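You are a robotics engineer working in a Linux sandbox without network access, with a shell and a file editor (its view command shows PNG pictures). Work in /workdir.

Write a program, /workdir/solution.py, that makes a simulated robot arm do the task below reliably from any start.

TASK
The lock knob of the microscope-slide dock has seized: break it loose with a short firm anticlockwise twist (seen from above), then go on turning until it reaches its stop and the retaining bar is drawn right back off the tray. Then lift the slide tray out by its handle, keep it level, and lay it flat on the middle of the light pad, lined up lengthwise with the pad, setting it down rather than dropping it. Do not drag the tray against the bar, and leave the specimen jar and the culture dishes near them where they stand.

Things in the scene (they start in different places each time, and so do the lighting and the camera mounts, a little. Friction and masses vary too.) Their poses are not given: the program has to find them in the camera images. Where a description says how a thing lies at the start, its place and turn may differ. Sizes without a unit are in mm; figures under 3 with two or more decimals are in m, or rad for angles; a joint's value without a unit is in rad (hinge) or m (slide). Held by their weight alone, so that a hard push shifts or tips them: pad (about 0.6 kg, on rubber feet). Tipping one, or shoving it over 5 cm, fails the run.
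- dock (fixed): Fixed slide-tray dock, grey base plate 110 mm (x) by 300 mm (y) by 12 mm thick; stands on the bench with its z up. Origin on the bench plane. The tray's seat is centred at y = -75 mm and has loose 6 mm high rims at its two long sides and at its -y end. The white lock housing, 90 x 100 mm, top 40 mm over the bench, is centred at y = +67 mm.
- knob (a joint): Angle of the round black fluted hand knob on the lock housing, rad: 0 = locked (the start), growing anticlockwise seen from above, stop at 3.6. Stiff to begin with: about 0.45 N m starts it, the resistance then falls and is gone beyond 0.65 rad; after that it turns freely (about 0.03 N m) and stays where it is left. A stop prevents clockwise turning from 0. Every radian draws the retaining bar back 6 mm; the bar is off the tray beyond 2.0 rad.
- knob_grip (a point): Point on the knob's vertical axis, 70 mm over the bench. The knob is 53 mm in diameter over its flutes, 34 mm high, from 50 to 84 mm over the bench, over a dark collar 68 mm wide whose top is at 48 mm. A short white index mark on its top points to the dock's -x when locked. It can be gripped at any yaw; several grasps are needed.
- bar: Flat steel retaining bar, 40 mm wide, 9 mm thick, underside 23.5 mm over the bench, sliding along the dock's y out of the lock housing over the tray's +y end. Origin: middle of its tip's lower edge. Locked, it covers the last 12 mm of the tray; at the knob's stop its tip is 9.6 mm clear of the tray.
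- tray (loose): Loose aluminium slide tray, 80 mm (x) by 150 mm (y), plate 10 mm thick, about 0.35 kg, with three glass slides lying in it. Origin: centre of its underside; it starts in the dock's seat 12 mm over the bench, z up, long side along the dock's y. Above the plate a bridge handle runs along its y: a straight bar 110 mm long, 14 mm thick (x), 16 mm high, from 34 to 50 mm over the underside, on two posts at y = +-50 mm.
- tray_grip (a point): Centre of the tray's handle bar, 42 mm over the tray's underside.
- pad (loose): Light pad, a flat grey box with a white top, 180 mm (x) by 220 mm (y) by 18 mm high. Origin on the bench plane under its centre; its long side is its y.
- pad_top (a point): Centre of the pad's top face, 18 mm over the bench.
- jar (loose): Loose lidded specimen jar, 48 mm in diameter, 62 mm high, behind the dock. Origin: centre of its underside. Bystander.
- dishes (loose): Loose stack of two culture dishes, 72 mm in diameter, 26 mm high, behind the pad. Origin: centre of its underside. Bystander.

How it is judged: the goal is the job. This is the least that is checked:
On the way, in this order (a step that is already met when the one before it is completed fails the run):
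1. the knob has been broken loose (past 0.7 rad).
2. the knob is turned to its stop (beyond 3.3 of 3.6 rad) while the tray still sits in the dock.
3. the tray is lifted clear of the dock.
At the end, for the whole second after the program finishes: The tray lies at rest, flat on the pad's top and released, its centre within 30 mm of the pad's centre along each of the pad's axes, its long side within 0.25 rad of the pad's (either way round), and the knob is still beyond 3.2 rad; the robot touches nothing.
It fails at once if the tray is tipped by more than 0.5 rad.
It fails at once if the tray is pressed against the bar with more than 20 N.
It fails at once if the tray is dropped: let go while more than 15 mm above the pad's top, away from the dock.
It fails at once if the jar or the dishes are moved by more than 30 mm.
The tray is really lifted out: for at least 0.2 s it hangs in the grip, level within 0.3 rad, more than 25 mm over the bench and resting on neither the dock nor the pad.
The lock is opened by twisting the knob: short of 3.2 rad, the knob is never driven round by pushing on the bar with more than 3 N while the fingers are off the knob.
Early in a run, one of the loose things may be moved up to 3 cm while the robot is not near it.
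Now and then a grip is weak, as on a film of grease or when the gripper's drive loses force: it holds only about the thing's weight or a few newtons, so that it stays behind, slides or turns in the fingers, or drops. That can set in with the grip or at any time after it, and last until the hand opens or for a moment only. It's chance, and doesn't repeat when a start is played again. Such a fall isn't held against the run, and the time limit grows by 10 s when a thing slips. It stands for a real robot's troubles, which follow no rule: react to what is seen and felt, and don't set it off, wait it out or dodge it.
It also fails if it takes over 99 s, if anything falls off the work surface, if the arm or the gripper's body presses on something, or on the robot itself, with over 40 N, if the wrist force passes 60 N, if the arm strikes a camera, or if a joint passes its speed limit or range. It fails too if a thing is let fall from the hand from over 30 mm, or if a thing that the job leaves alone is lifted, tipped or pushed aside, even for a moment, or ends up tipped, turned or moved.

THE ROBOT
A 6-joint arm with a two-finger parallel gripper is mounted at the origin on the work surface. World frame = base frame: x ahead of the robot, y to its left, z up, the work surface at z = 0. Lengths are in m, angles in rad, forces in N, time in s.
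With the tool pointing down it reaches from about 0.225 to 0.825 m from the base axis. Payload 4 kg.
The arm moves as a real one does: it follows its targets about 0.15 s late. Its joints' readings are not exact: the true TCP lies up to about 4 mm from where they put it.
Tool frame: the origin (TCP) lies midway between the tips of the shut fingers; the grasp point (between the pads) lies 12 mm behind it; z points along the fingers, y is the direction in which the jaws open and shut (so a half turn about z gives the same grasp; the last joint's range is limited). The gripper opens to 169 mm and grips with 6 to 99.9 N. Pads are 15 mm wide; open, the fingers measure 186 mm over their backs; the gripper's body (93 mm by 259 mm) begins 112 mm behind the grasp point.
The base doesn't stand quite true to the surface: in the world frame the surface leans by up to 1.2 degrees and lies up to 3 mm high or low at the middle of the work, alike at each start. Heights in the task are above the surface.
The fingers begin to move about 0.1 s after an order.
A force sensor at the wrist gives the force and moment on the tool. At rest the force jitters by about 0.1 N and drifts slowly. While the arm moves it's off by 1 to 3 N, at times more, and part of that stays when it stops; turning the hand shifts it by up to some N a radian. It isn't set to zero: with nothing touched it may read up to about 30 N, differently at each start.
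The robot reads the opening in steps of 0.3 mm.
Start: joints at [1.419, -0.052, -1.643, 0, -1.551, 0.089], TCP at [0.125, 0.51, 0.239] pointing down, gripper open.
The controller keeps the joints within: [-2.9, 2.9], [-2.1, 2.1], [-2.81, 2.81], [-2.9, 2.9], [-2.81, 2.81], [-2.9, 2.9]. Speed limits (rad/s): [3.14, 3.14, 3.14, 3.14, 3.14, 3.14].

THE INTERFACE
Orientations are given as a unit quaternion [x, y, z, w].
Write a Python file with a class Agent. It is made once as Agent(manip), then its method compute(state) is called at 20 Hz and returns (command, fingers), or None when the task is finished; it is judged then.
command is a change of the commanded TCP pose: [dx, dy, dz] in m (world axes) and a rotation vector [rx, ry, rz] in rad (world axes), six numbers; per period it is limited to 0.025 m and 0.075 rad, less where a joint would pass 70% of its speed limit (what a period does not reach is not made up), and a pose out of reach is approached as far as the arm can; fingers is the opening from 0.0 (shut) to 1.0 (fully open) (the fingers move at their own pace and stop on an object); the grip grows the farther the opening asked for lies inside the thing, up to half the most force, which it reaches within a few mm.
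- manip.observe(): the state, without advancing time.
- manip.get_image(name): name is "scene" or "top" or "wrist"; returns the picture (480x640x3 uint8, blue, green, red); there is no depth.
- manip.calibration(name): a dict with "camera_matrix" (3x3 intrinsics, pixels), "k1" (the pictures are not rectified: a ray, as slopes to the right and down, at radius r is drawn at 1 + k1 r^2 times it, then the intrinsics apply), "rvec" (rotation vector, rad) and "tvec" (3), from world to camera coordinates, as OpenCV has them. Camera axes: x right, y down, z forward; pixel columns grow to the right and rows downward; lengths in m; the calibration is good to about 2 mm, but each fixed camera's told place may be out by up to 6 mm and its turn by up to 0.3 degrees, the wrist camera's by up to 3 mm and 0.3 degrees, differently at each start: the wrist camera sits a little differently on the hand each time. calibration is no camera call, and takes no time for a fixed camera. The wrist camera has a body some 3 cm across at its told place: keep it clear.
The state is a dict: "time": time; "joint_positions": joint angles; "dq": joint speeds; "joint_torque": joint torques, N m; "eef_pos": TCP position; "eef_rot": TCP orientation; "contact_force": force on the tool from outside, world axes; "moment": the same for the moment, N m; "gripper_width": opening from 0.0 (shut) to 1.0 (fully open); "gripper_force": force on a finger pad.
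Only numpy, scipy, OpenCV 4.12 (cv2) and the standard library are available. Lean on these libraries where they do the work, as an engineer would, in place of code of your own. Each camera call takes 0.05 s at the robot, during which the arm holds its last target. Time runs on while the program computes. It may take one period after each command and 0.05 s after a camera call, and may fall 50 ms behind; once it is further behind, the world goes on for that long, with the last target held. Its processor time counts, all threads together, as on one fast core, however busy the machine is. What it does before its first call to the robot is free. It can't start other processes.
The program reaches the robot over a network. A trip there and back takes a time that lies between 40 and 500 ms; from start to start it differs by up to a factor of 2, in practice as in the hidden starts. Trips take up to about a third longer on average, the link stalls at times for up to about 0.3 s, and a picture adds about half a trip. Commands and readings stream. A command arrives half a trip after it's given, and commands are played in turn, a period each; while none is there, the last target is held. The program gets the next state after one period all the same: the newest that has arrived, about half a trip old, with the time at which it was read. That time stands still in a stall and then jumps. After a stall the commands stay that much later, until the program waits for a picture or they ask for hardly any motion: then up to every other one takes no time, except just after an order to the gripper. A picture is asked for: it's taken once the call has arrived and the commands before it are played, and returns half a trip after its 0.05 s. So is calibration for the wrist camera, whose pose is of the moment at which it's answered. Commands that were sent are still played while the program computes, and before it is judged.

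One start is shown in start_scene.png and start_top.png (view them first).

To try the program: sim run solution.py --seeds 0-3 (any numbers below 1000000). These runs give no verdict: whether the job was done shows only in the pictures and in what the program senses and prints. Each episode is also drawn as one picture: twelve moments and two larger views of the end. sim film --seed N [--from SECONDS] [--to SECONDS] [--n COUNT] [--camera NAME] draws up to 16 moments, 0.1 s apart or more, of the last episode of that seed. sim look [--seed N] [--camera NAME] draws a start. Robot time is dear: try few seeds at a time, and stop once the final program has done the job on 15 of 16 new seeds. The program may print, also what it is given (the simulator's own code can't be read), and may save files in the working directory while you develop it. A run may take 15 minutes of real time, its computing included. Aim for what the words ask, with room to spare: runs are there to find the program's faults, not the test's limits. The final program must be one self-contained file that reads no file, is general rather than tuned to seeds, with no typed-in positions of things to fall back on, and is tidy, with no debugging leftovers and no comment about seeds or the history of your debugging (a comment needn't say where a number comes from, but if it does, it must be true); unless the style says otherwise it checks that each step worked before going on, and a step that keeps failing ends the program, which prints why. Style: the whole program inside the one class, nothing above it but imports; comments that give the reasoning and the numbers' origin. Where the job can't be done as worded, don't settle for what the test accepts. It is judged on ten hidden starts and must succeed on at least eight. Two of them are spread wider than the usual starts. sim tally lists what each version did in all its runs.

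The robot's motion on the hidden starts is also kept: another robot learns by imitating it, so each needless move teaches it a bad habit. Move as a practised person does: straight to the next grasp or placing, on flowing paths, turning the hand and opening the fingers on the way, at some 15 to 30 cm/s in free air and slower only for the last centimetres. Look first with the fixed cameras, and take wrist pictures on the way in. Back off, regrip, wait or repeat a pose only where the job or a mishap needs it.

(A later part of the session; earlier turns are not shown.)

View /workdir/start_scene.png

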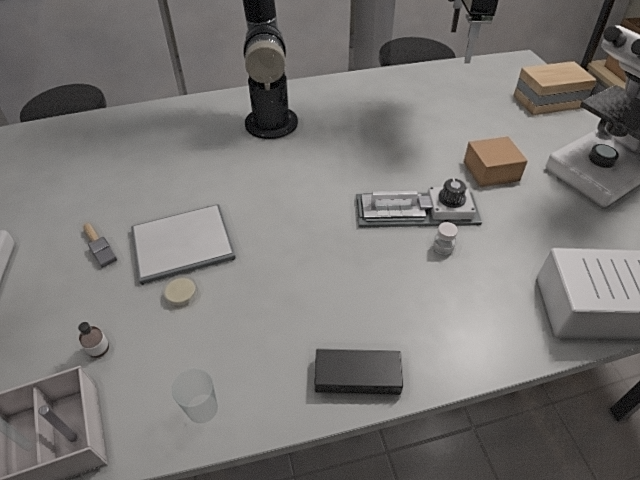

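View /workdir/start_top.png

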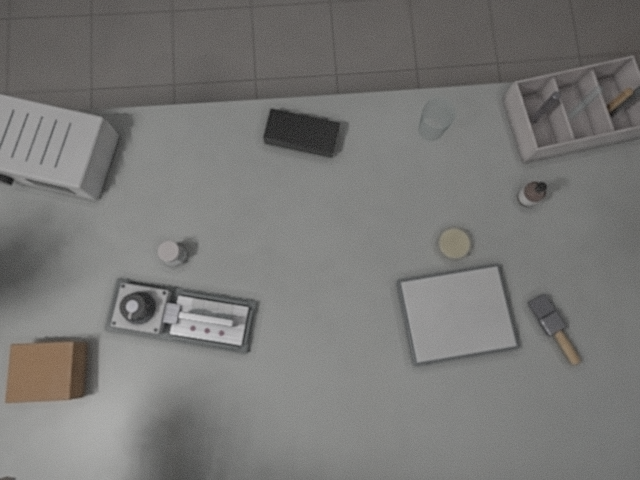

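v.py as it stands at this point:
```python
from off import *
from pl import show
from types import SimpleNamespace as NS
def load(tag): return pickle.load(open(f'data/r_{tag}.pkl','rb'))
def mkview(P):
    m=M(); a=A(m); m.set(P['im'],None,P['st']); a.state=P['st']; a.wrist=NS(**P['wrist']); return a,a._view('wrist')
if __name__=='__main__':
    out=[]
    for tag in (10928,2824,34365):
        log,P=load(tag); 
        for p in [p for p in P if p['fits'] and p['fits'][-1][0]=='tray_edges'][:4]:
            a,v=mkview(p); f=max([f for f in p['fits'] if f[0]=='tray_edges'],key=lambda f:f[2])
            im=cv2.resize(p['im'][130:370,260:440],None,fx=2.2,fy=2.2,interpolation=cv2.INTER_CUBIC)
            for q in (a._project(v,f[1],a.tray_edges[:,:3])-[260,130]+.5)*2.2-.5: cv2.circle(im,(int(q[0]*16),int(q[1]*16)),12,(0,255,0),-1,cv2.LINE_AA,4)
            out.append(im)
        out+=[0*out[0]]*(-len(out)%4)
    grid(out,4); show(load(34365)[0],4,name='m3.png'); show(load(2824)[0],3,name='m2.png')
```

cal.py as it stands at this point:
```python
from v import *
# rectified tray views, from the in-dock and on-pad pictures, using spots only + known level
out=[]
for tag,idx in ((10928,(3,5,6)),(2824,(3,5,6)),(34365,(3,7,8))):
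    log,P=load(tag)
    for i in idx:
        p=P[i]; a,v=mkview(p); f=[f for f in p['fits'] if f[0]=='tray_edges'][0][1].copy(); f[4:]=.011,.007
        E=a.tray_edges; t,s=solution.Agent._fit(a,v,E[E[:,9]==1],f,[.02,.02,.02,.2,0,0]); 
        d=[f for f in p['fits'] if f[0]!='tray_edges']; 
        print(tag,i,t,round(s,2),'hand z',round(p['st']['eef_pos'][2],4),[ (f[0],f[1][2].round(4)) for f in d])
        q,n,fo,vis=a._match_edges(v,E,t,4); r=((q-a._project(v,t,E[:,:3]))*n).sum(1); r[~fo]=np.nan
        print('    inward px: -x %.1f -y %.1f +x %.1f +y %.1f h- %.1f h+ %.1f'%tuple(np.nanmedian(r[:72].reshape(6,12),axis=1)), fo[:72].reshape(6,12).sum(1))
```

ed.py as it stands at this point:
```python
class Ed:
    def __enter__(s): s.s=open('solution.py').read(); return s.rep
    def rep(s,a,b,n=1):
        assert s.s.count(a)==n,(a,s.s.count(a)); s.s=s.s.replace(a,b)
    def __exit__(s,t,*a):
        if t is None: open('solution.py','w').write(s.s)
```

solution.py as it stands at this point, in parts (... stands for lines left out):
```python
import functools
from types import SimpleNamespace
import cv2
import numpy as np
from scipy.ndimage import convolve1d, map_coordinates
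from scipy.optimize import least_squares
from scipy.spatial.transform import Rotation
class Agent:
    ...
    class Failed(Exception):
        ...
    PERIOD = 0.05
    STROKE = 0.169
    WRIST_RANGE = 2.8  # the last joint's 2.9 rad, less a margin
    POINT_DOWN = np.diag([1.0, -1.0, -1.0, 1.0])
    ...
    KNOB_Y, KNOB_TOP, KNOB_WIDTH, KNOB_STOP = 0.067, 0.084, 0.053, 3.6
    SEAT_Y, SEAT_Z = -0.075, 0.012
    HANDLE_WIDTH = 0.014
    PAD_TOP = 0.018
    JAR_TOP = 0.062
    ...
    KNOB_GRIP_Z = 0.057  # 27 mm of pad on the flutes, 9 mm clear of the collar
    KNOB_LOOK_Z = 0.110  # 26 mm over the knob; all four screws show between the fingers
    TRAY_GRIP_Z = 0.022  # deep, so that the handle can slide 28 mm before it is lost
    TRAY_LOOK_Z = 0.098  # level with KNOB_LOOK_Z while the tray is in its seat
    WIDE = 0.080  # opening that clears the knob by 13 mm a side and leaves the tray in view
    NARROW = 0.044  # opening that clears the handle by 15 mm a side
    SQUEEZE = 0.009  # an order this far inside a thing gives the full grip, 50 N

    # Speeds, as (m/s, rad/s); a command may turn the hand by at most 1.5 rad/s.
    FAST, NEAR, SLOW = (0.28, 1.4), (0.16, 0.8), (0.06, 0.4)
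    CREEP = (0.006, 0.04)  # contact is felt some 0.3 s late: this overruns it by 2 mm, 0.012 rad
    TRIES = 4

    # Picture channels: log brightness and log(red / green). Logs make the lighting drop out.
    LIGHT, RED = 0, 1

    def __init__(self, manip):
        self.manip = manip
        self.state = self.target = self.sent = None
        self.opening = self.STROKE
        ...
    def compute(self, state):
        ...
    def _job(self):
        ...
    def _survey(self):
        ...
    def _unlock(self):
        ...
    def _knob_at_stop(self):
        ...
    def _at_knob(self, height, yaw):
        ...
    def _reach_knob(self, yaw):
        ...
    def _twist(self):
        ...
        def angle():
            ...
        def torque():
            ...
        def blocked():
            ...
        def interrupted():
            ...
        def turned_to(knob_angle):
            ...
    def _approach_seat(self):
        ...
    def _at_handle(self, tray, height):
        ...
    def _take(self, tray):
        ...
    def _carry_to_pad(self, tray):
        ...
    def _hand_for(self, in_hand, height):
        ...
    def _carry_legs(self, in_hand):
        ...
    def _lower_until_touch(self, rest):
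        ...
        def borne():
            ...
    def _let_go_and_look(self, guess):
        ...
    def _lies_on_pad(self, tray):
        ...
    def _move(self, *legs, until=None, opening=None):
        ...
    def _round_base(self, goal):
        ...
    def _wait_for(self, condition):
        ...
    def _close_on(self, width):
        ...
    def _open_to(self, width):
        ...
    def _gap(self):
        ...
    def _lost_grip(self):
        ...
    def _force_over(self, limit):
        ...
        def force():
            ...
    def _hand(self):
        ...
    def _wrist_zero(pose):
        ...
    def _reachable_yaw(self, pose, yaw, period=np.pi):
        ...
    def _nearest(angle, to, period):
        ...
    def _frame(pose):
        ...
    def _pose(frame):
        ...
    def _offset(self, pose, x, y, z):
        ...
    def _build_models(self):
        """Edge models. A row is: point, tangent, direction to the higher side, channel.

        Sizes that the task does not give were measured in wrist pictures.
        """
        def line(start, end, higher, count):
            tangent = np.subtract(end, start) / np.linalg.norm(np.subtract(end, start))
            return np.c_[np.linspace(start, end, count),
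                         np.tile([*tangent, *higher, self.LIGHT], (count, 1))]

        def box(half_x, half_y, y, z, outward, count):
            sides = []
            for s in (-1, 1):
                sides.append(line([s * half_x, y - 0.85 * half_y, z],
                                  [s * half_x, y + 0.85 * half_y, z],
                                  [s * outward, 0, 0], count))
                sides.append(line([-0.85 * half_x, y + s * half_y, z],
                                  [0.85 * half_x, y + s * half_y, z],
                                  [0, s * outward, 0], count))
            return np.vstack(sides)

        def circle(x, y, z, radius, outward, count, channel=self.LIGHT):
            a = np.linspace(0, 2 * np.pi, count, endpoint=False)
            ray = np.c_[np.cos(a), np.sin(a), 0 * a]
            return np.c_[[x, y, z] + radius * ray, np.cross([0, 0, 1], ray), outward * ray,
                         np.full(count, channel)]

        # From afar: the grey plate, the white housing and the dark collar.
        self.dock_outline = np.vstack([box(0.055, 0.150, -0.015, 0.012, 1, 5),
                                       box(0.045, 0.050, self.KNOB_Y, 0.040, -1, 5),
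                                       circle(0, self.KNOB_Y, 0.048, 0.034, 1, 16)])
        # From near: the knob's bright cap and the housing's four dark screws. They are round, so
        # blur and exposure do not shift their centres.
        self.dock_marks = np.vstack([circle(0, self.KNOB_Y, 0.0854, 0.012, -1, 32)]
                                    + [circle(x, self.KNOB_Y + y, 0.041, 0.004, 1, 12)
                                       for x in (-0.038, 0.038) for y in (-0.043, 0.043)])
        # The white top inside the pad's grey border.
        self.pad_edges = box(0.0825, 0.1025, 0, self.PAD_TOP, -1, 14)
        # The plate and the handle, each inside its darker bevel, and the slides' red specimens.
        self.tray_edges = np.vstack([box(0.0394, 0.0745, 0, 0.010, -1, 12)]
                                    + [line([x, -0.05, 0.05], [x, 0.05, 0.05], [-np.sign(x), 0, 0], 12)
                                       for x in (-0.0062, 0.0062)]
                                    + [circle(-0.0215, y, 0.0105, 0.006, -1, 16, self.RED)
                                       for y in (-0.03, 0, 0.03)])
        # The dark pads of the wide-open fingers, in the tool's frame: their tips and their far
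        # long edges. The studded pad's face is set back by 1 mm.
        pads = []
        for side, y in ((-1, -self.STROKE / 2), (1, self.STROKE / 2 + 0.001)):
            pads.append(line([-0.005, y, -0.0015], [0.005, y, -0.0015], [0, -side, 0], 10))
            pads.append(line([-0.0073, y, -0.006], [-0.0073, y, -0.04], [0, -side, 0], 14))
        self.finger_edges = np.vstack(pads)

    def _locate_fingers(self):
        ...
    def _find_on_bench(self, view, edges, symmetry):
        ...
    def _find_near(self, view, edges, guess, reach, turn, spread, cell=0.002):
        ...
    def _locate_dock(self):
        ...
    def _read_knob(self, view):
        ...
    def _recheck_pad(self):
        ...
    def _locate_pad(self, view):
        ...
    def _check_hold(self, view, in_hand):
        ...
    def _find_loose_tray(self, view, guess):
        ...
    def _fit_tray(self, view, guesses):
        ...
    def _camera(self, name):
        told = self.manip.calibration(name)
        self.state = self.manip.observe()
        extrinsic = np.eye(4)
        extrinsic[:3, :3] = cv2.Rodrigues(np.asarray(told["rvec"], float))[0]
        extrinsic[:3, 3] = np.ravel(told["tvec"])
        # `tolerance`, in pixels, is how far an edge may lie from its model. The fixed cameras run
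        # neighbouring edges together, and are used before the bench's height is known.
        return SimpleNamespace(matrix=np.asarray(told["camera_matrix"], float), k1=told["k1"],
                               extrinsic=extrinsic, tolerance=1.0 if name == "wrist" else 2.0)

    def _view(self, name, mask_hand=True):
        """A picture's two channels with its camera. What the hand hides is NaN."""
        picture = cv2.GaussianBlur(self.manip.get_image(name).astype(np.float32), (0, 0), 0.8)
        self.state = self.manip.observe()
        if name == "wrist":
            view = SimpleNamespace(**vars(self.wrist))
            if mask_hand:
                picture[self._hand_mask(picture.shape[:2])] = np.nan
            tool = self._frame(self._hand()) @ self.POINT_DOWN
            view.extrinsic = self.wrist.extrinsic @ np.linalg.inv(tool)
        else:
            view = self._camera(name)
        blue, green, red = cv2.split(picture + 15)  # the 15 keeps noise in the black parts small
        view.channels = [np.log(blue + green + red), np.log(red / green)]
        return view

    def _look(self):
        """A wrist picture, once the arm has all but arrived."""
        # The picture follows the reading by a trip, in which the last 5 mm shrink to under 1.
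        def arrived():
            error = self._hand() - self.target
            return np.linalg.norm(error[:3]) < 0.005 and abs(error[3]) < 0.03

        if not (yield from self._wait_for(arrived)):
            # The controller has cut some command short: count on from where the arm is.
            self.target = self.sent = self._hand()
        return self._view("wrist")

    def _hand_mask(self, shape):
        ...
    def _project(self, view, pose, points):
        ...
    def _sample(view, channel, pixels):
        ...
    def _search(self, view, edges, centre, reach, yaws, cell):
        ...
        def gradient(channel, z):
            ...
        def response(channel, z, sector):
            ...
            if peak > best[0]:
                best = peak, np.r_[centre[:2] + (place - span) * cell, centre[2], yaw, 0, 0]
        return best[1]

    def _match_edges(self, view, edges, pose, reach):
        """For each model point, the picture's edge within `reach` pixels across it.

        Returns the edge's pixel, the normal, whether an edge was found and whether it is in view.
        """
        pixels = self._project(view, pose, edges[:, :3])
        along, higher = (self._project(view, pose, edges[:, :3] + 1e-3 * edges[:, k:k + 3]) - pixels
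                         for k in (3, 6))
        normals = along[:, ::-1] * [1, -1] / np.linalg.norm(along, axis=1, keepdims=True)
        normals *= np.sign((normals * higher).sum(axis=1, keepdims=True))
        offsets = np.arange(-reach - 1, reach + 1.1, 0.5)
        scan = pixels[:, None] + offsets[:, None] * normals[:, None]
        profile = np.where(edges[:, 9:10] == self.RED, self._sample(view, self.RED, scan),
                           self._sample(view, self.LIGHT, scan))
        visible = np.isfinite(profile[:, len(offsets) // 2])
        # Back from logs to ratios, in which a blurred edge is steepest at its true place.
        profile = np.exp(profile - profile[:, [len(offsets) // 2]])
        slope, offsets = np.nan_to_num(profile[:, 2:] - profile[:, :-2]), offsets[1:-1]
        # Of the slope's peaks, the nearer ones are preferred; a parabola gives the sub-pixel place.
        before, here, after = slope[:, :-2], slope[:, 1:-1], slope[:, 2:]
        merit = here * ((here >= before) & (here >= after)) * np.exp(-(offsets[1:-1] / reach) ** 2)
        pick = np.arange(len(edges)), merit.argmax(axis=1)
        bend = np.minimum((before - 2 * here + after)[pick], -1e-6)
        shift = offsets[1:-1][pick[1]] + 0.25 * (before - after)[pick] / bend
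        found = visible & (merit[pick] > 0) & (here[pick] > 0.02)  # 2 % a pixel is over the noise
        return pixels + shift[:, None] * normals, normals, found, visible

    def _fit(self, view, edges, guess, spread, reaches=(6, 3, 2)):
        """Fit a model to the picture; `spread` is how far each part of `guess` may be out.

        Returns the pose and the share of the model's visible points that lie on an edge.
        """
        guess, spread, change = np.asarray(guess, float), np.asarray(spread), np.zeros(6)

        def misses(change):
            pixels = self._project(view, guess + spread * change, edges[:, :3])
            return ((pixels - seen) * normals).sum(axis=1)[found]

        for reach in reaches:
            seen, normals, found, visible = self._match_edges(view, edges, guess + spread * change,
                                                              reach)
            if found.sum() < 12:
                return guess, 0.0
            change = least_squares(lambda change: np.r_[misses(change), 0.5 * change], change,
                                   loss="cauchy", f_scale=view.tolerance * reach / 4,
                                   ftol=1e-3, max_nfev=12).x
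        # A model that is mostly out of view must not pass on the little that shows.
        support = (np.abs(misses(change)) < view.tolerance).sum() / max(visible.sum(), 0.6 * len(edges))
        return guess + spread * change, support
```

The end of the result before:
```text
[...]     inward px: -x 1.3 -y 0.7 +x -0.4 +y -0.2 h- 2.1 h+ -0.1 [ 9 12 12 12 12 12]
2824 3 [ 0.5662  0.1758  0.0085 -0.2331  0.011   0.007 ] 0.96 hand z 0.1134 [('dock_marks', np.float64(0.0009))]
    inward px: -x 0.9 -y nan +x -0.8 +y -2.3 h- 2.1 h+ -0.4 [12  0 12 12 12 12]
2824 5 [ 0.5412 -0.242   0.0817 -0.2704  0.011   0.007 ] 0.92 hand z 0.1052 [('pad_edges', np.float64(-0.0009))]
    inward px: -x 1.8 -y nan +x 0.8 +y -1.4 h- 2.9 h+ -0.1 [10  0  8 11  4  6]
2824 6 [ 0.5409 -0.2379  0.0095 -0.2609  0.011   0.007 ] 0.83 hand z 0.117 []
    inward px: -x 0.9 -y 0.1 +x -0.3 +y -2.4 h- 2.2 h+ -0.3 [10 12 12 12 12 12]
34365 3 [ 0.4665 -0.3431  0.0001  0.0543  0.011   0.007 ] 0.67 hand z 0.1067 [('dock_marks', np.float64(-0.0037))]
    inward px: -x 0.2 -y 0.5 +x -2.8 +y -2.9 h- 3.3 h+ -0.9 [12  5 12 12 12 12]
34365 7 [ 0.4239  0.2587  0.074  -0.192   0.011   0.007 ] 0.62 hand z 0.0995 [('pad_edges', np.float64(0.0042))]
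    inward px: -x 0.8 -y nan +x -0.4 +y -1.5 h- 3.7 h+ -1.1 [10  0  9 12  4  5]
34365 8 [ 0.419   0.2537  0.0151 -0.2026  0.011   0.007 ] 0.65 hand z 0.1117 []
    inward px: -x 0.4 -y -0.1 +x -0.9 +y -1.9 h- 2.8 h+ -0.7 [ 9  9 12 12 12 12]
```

```bash
cd /workdir; cat > cal.py <<'E'
from v import *
from scipy.ndimage import label,center_of_mass
rows=[];out=[]
for tag,idx,dz,gi in ((10928,(3,5,6),-.0041,4),(2824,(3,5,6),.0012,4),(34365,(3,7,8),-.0038,None)):
    log,P=load(tag)
    tz=[l['eef_pos'][2] for l in log if l['gripper_force']>30 and l['gripper_width']<.1]
    gz=tz[0] if gi else .0345
    hold=gz-(dz+.012-.075*.011)
    for n,i in enumerate(idx):
        p=P[i]; a,v=mkview(p); f=[f for f in p['fits'] if f[0]=='tray_edges'][0][1].copy(); f[4:]=.011,.007
        t0=p['st']['time']; last=[l['eef_pos'][2] for l in log if l['gripper_force']>30 and l['time']<t0][-1]
        f[2]=[dz+.012-.075*.011,p['st']['eef_pos'][2]-hold,last-hold][n]
        E=a.tray_edges; t,s=solution.Agent._fit(a,v,E[E[:,9]==1],f,[.02,.02,0,.2,0,0])
        c=dict(K=v.matrix,k1=v.k1,R=v.extrinsic[:3,:3],t=v.extrinsic[:3,3]); T=a._frame(t)
        im=rect(p['im'],c,.01,-.05,.05,-.085,.085,.0003,T).transpose(1,0,2)[::-1].copy()
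        b,g,r=cv2.split(im.astype(np.float32)); red=cv2.GaussianBlur(r-g,(0,0),3); L,k=label(red>red.max()*.4)
        cs=[(np.array(center_of_mass(L==j))[::-1]*.3*[1,-1]+[-50,84.8]).round(1).tolist()+[round(np.sqrt((L==j).sum()/np.pi)*.3,1)] for j in range(1,k+1)]
        print(tag,n,round(hold,4),cs)
        for x in (-.04,.04):
            u=int(round((x+.05)/.0003)); im[::8,u]=(0,255,0)
        for y in (-.075,.075): im[int(round((.0848-y)/.0003)),::8]=(0,255,0)
        h=rect(p['im'],c,.05,-.015,.015,-.085,.085,.0003,T).transpose(1,0,2)[::-1].copy()
        for x in (-.007,.007): h[::8,int(round((x+.015)/.0003))]=(0,255,0)
        for y in (-.055,.055): h[int(round((.0848-y)/.0003)),::8]=(0,255,0)
        out.append(np.hstack([im,h]))
grid(out,3)
E
python3 cal.py
```

View /workdir/m.png

```text
10928 0 0.0221 [[-22.1, 30.2, np.float64(5.5)], [-22.1, 0.2, np.float64(5.7)], [-22.2, -29.9, np.float64(5.8)]]
10928 1 0.0221 [[-21.8, 30.0, np.float64(6.0)], [-22.0, -0.1, np.float64(6.0)], [-24.2, -29.5, np.float64(4.4)]]
10928 2 0.0221 [[-21.8, 29.9, np.float64(5.8)], [-21.7, -0.2, np.float64(5.8)], [-21.7, -30.5, np.float64(5.9)]]
2824 0 0.0225 [[-21.7, 30.0, np.float64(6.1)], [-21.8, -0.1, np.float64(6.1)], [-21.9, -30.3, np.float64(6.1)]]
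2824 1 0.0225 [[-21.5, 30.1, np.float64(6.2)], [-21.7, -0.0, np.float64(6.1)], [-23.6, -29.9, np.float64(4.9)]]
2824 2 0.0225 [[-21.8, 30.2, np.float64(6.1)], [-21.9, 0.1, np.float64(6.1)], [-22.0, -30.0, np.float64(6.0)]]
34365 0 0.0271 [[-22.4, 30.4, np.float64(5.6)], [-22.3, 0.1, np.float64(5.1)], [-22.4, -30.1, np.float64(5.1)]]
34365 1 0.0271 [[-22.0, 30.6, np.float64(5.7)], [-22.4, -0.3, np.float64(5.5)], [-24.0, -30.4, np.float64(4.5)]]
34365 2 0.0271 [[-22.0, 30.6, np.float64(5.7)], [-21.9, -0.3, np.float64(5.6)], [-21.9, -30.9, np.float64(5.8)]]
```

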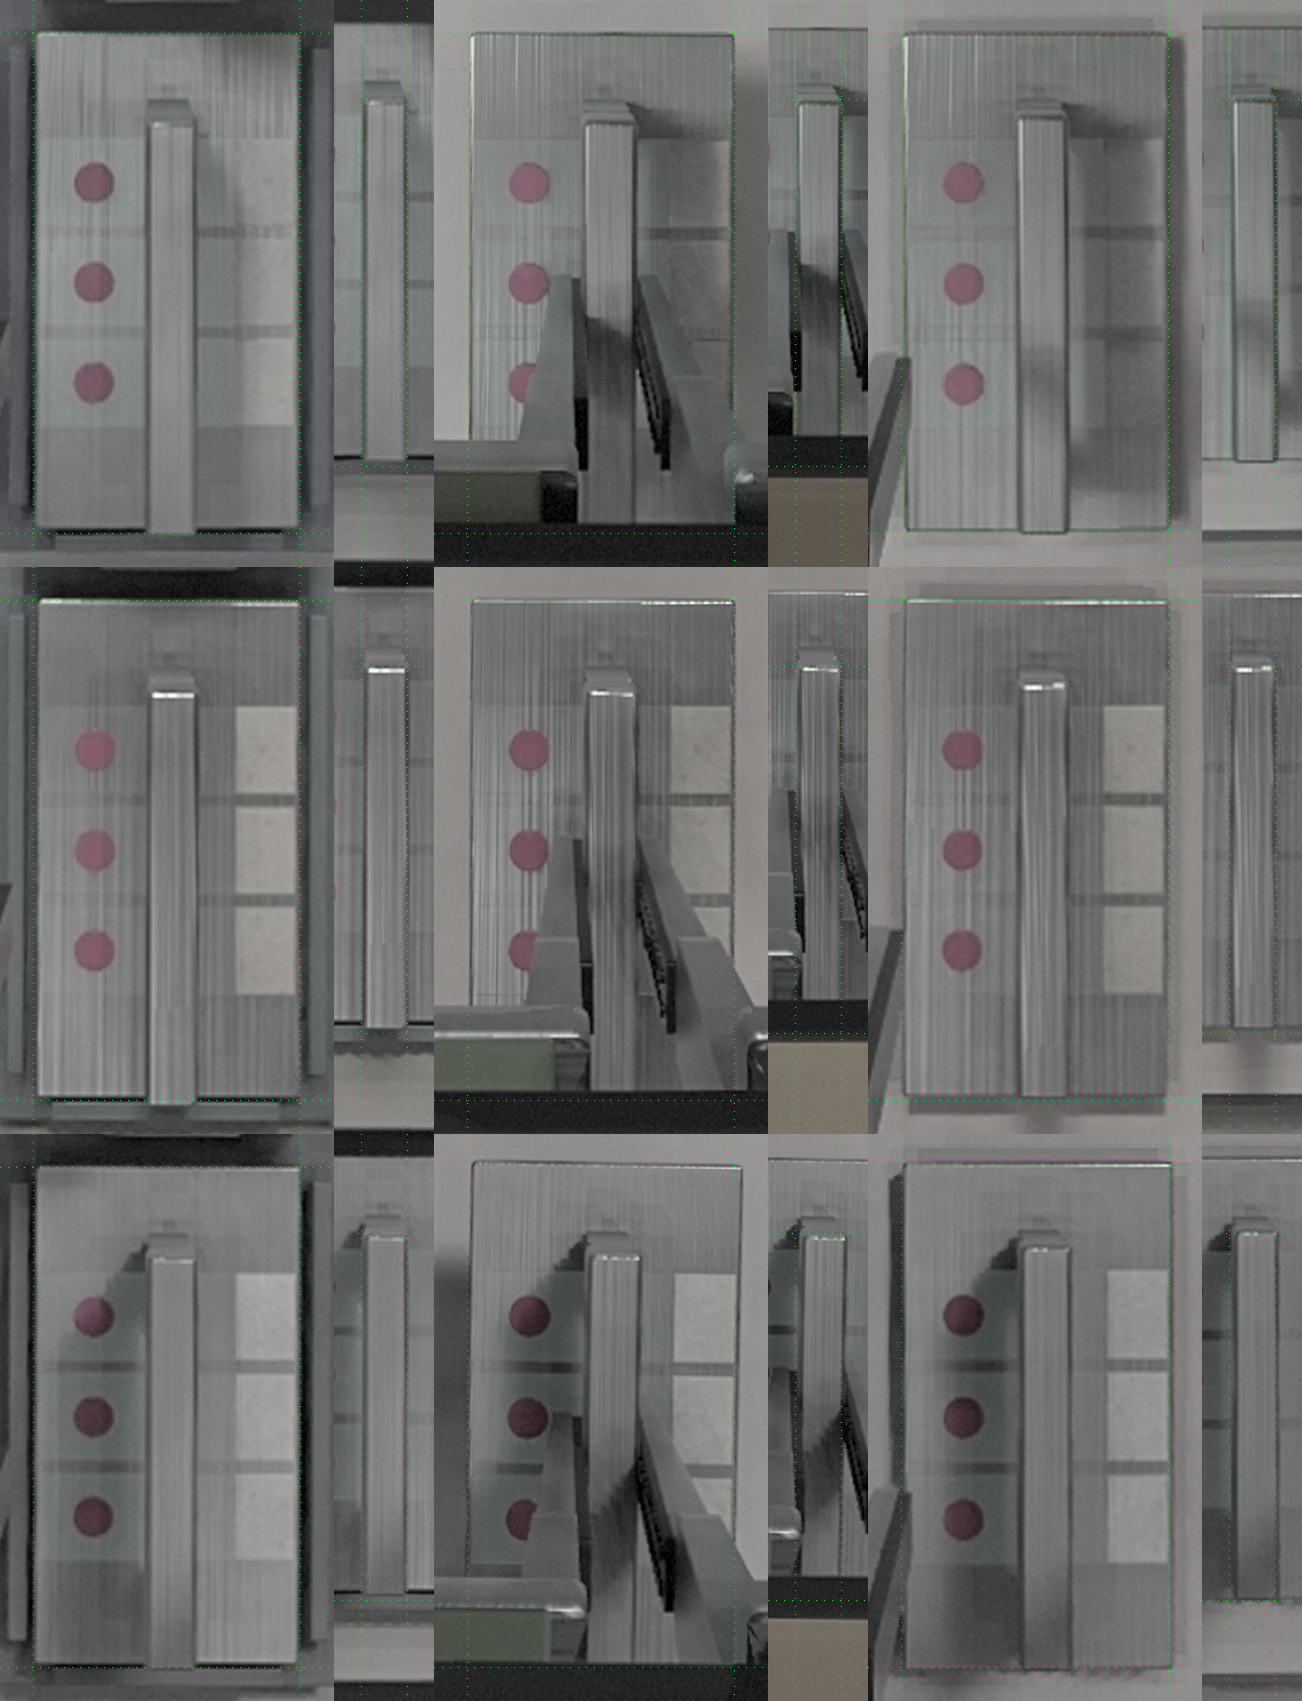

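```bash
cd /workdir; python3 - <<'E'
from ed import Ed
with Ed() as rep:
    a=rep.__self__.s; i=a.index("    def _view(self"); j=a.index("    def _look(self")
    rep(a[i:j],'''    def _view(self, name, mask_hand=True):
        """A picture's two channels with its camera. What the hand hides is NaN."""
        picture = cv2.GaussianBlur(self.manip.get_image(name).astype(np.float32), (0, 0), 0.8)
        self.state = self.manip.observe()
        grey = cv2.cvtColor(picture, cv2.COLOR_BGR2GRAY)
        level = cv2.blur(grey, (61, 61)) + 10  # the 10 keeps noise in the black parts small
        if name == "wrist":
            view = SimpleNamespace(**vars(self.wrist))
            if mask_hand:
                level[self._hand_mask(level.shape)] = np.nan
            tool = self._frame(self._hand()) @ self.POINT_DOWN
            view.extrinsic = self.wrist.extrinsic @ np.linalg.inv(tool)
        else:
            view = self._camera(name)
        view.channels = [grey / level, (picture[..., 2] - picture[..., 1]) / level]
        return view

''')
    rep("    # Picture channels: log brightness and log(red / green). Logs make the lighting drop out.","    # Picture channels: brightness and red minus green, both relative to the light round about.")
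    rep('''        # Back from logs to ratios, in which a blurred edge is steepest at its true place.
        profile = np.exp(profile - profile[:, [len(offsets) // 2]])
''','')
    rep("box(0.0825, 0.1025, 0,","box(0.083, 0.103, 0,")
    rep("box(0.0394, 0.0745,","box(0.0392, 0.0742,")
    rep("(-0.0062, 0.0062)","(-0.0058, 0.0058)")
    rep("circle(-0.0215, y, 0.0105,","circle(-0.022, y, 0.0105,")
    rep('''        found = visible & (merit[pick] > 0) & (here[pick] > 0.02)  # 2 % a pixel is over the noise
        return pixels + shift[:, None] * normals, normals, found, visible''','''        # Noise and brushed metal give slopes of up to 0.02 a pixel, true edges 0.04 and more.
        weights = np.clip(here[pick] / 0.04 - 0.3, 0, 1) * (visible & (merit[pick] > 0))
        return pixels + shift[:, None] * normals, normals, weights, visible''')
    rep("the normal, whether an edge was found and whether it is in view.","the normal, how clear it is (0 to 1) and whether it is in view.")
    a=rep.__self__.s; i=a.index("        def misses(change)")
    rep(a[i:],'''        def misses(change):
            pixels = self._project(view, guess + spread * change, edges[:, :3])
            return ((pixels - seen) * normals).sum(axis=1)

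        def residuals(change):
            return np.r_[misses(change) * weights, 0.5 * change]

        for reach in reaches:
            seen, normals, weights, visible = self._match_edges(view, edges,
                                                                guess + spread * change, reach)
            if weights.sum() < 10:
                return guess, 0.0
            change = least_squares(residuals, change, loss="cauchy", ftol=1e-3, max_nfev=12,
                                   f_scale=view.tolerance * reach / 4).x
        agreement = weights * np.exp(-(misses(change) / view.tolerance) ** 4)
        # A model that is mostly out of view must not pass on the little that shows.
        return guess + spread * change, agreement.sum() / max(visible.sum(), 0.6 * len(edges))
''')
    rep('else 2.0)','else 2.2)'); rep('tolerance=1.0 if','tolerance=1.3 if')
E
cat > cal2.py <<'E'
from v import *
import sys
fit=solution.Agent._fit
def each(tags):
  for tag in tags:
    log,P=load(tag)
    for i,p in enumerate(P):
        F=[f for f in p['fits'] if f[0]=='tray_edges']
        if F: yield tag,i,p,F
for tag,i,p,F in each((10928,2824,34365)):
    a,v=mkview(p); f=F[0][1].copy()
    if (tag,i)==(34365,5): f=F[2][1].copy()
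    else: f[4:]=.011,.007
    res=[]
    for dz in (0,.015):
      for dy in (0,.03,-.03):
        for lean in [(0,0)]+[(s*np.cos(b),s*np.sin(b)) for s in (.15,.3) for b in f[3]+np.arange(4)*np.pi/2]:
            g=np.r_[a._offset(f,0,dy,dz)[:4],lean]
            res.append(fit(a,v,a.tray_edges,g,[0.02, 0.02, 0.02, 0.2, 0.1, 0.1],reaches=(8,4,2,2)))
    t,s=fit(a,v,a.tray_edges,f,[0.02, 0.02, 0.02, 0.2, 0.1, 0.1],reaches=(8,4,2,2))
    bad=[r for r in res if abs(r[0]-t)[4:].max()>.08 or abs(r[0]-t)[:3].max()>.012]; b=max(bad,key=lambda r:r[1])
    print(tag,i,t,'%.2f'%s,'| best false',(b[0]-t).round(2),'%.2f'%b[1])
E
python3 cal2.py; python3 off.py 2>&1 | grep -v search | head -32
```

```text
10928 3 [ 0.5768 -0.339   0.0074  0.2749  0.0166  0.0233] 0.80 | best false [ 0.    0.    0.01  0.    0.06 -0.3 ] 0.65
10928 5 [ 0.5716  0.2704  0.0757 -0.0539 -0.0052  0.0115] 0.82 | best false [-0.    0.    0.   -0.01  0.04  0.08] 0.68
10928 6 [ 0.5681  0.2694  0.0178 -0.0461  0.0094  0.0132] 0.84 | best false [ 0.    0.    0.01 -0.   -0.03 -0.29] 0.67
2824 3 [ 0.5671  0.177   0.0117 -0.2303 -0.0072  0.0177] 0.89 | best false [ 0.    0.    0.01  0.   -0.09 -0.28] 0.73
2824 5 [ 0.5416 -0.2422  0.0813 -0.2664 -0.0176  0.0246] 0.75 | best false [ 0.    0.    0.01 -0.01 -0.04 -0.24] 0.79
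2824 6 [ 0.5414 -0.2374  0.0105 -0.2588  0.0017  0.0209] 0.80 | best false [ 0.01  0.03  0.   -0.    0.02 -0.  ] 0.66
2824 8 [ 0.534  -0.2354  0.0107 -0.2624  0.0133  0.0332] 0.77 | best false [ 0.01  0.03  0.    0.    0.01 -0.01] 0.65
34365 3 [ 0.4672 -0.3398  0.0099  0.0583  0.0221  0.022 ] 0.74 | best false [ 0.    0.    0.01 -0.    0.03 -0.29] 0.58
34365 5 [ 0.4482 -0.3364  0.0117  0.1212 -0.0086  0.1256] 0.76 | best false [ 0.    0.    0.   -0.    0.05 -0.12] 0.54
34365 7 [ 0.4242  0.2595  0.0765 -0.202   0.0029  0.0259] 0.74 | best false [ 0.    0.    0.01  0.   -0.02 -0.16] 0.67
34365 8 [ 0.4196  0.255   0.019  -0.1992  0.0065  0.025 ] 0.75 | best false [-0.01 -0.03 -0.   -0.    0.02 -0.  ] 0.57
s_110871
   fit [ 0.0001 -0.0023  0.0002 -0.0038  0.      0.    ] sup 1.00 10ms
scene
   fit [ 0.5708 -0.2708  0.      0.2571  0.      0.    ] sup 0.76 9ms
   fit [ 0.5697  0.2694  0.     -0.0485  0.      0.    ] sup 1.00 7ms
top
   fit [ 0.5541 -0.2599  0.      0.2724  0.      0.    ] sup 0.91 7ms
   fit [ 0.5651  0.279   0.     -0.0549  0.      0.    ] sup 1.00 7ms
s_113717
   fit [-0.0004  0.0003 -0.     -0.0056  0.      0.    ] sup 1.00 7ms
scene
   fit [ 0.4742  0.2637  0.     -0.2697  0.      0.    ] sup 0.71 7ms
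   fit [ 0.4558 -0.0781  0.      0.1431  0.      0.    ] sup 1.00 7ms
top
   fit [ 0.4884  0.2611  0.     -0.2721  0.      0.    ] sup 0.78 7ms
   fit [ 0.4704 -0.0784  0.      0.1349  0.      0.    ] sup 1.00 6ms
dock 3
0.0 [ 0.5064  0.3257  0.07   -0.2721  0.      0.    ]
dock 1
0.0 [ 0.5064  0.3257  0.07   -0.2721  0.      0.    ]
dock 0
0.0 [ 0.5064  0.3257  0.07   -0.2721  0.      0.    ]
seat
   fit [ 0.4904  0.2599 -0.0002 -0.2382  0.      0.    ] sup 0.27 7ms
0.6300000000000016
[ 0.4683  0.1889  0.012  -0.2721  0.      0.    ]
   fit [ 0.4539  0.1791  0.0132 -0.3018  0.      0.    ] sup 0.81 10ms
   fit [ 0.4651  0.1916  0.0131 -0.3054  0.0195  0.0508] sup 0.19 17ms
   fit [ 0.4652  0.1916  0.013  -0.3063  0.0185  0.0514] sup 0.19 17ms
   fit [ 0.4535  0.1797  0.0148 -0.3031  0.0222  0.0089] sup 0.89 10ms
   fit [ 0.4535  0.1797  0.0148 -0.3031  0.0228  0.0088] sup 0.89 12ms
   fit [ 0.4535  0.1797  0.0148 -0.3035  0.0226  0.0147] sup 0.88 13ms
```

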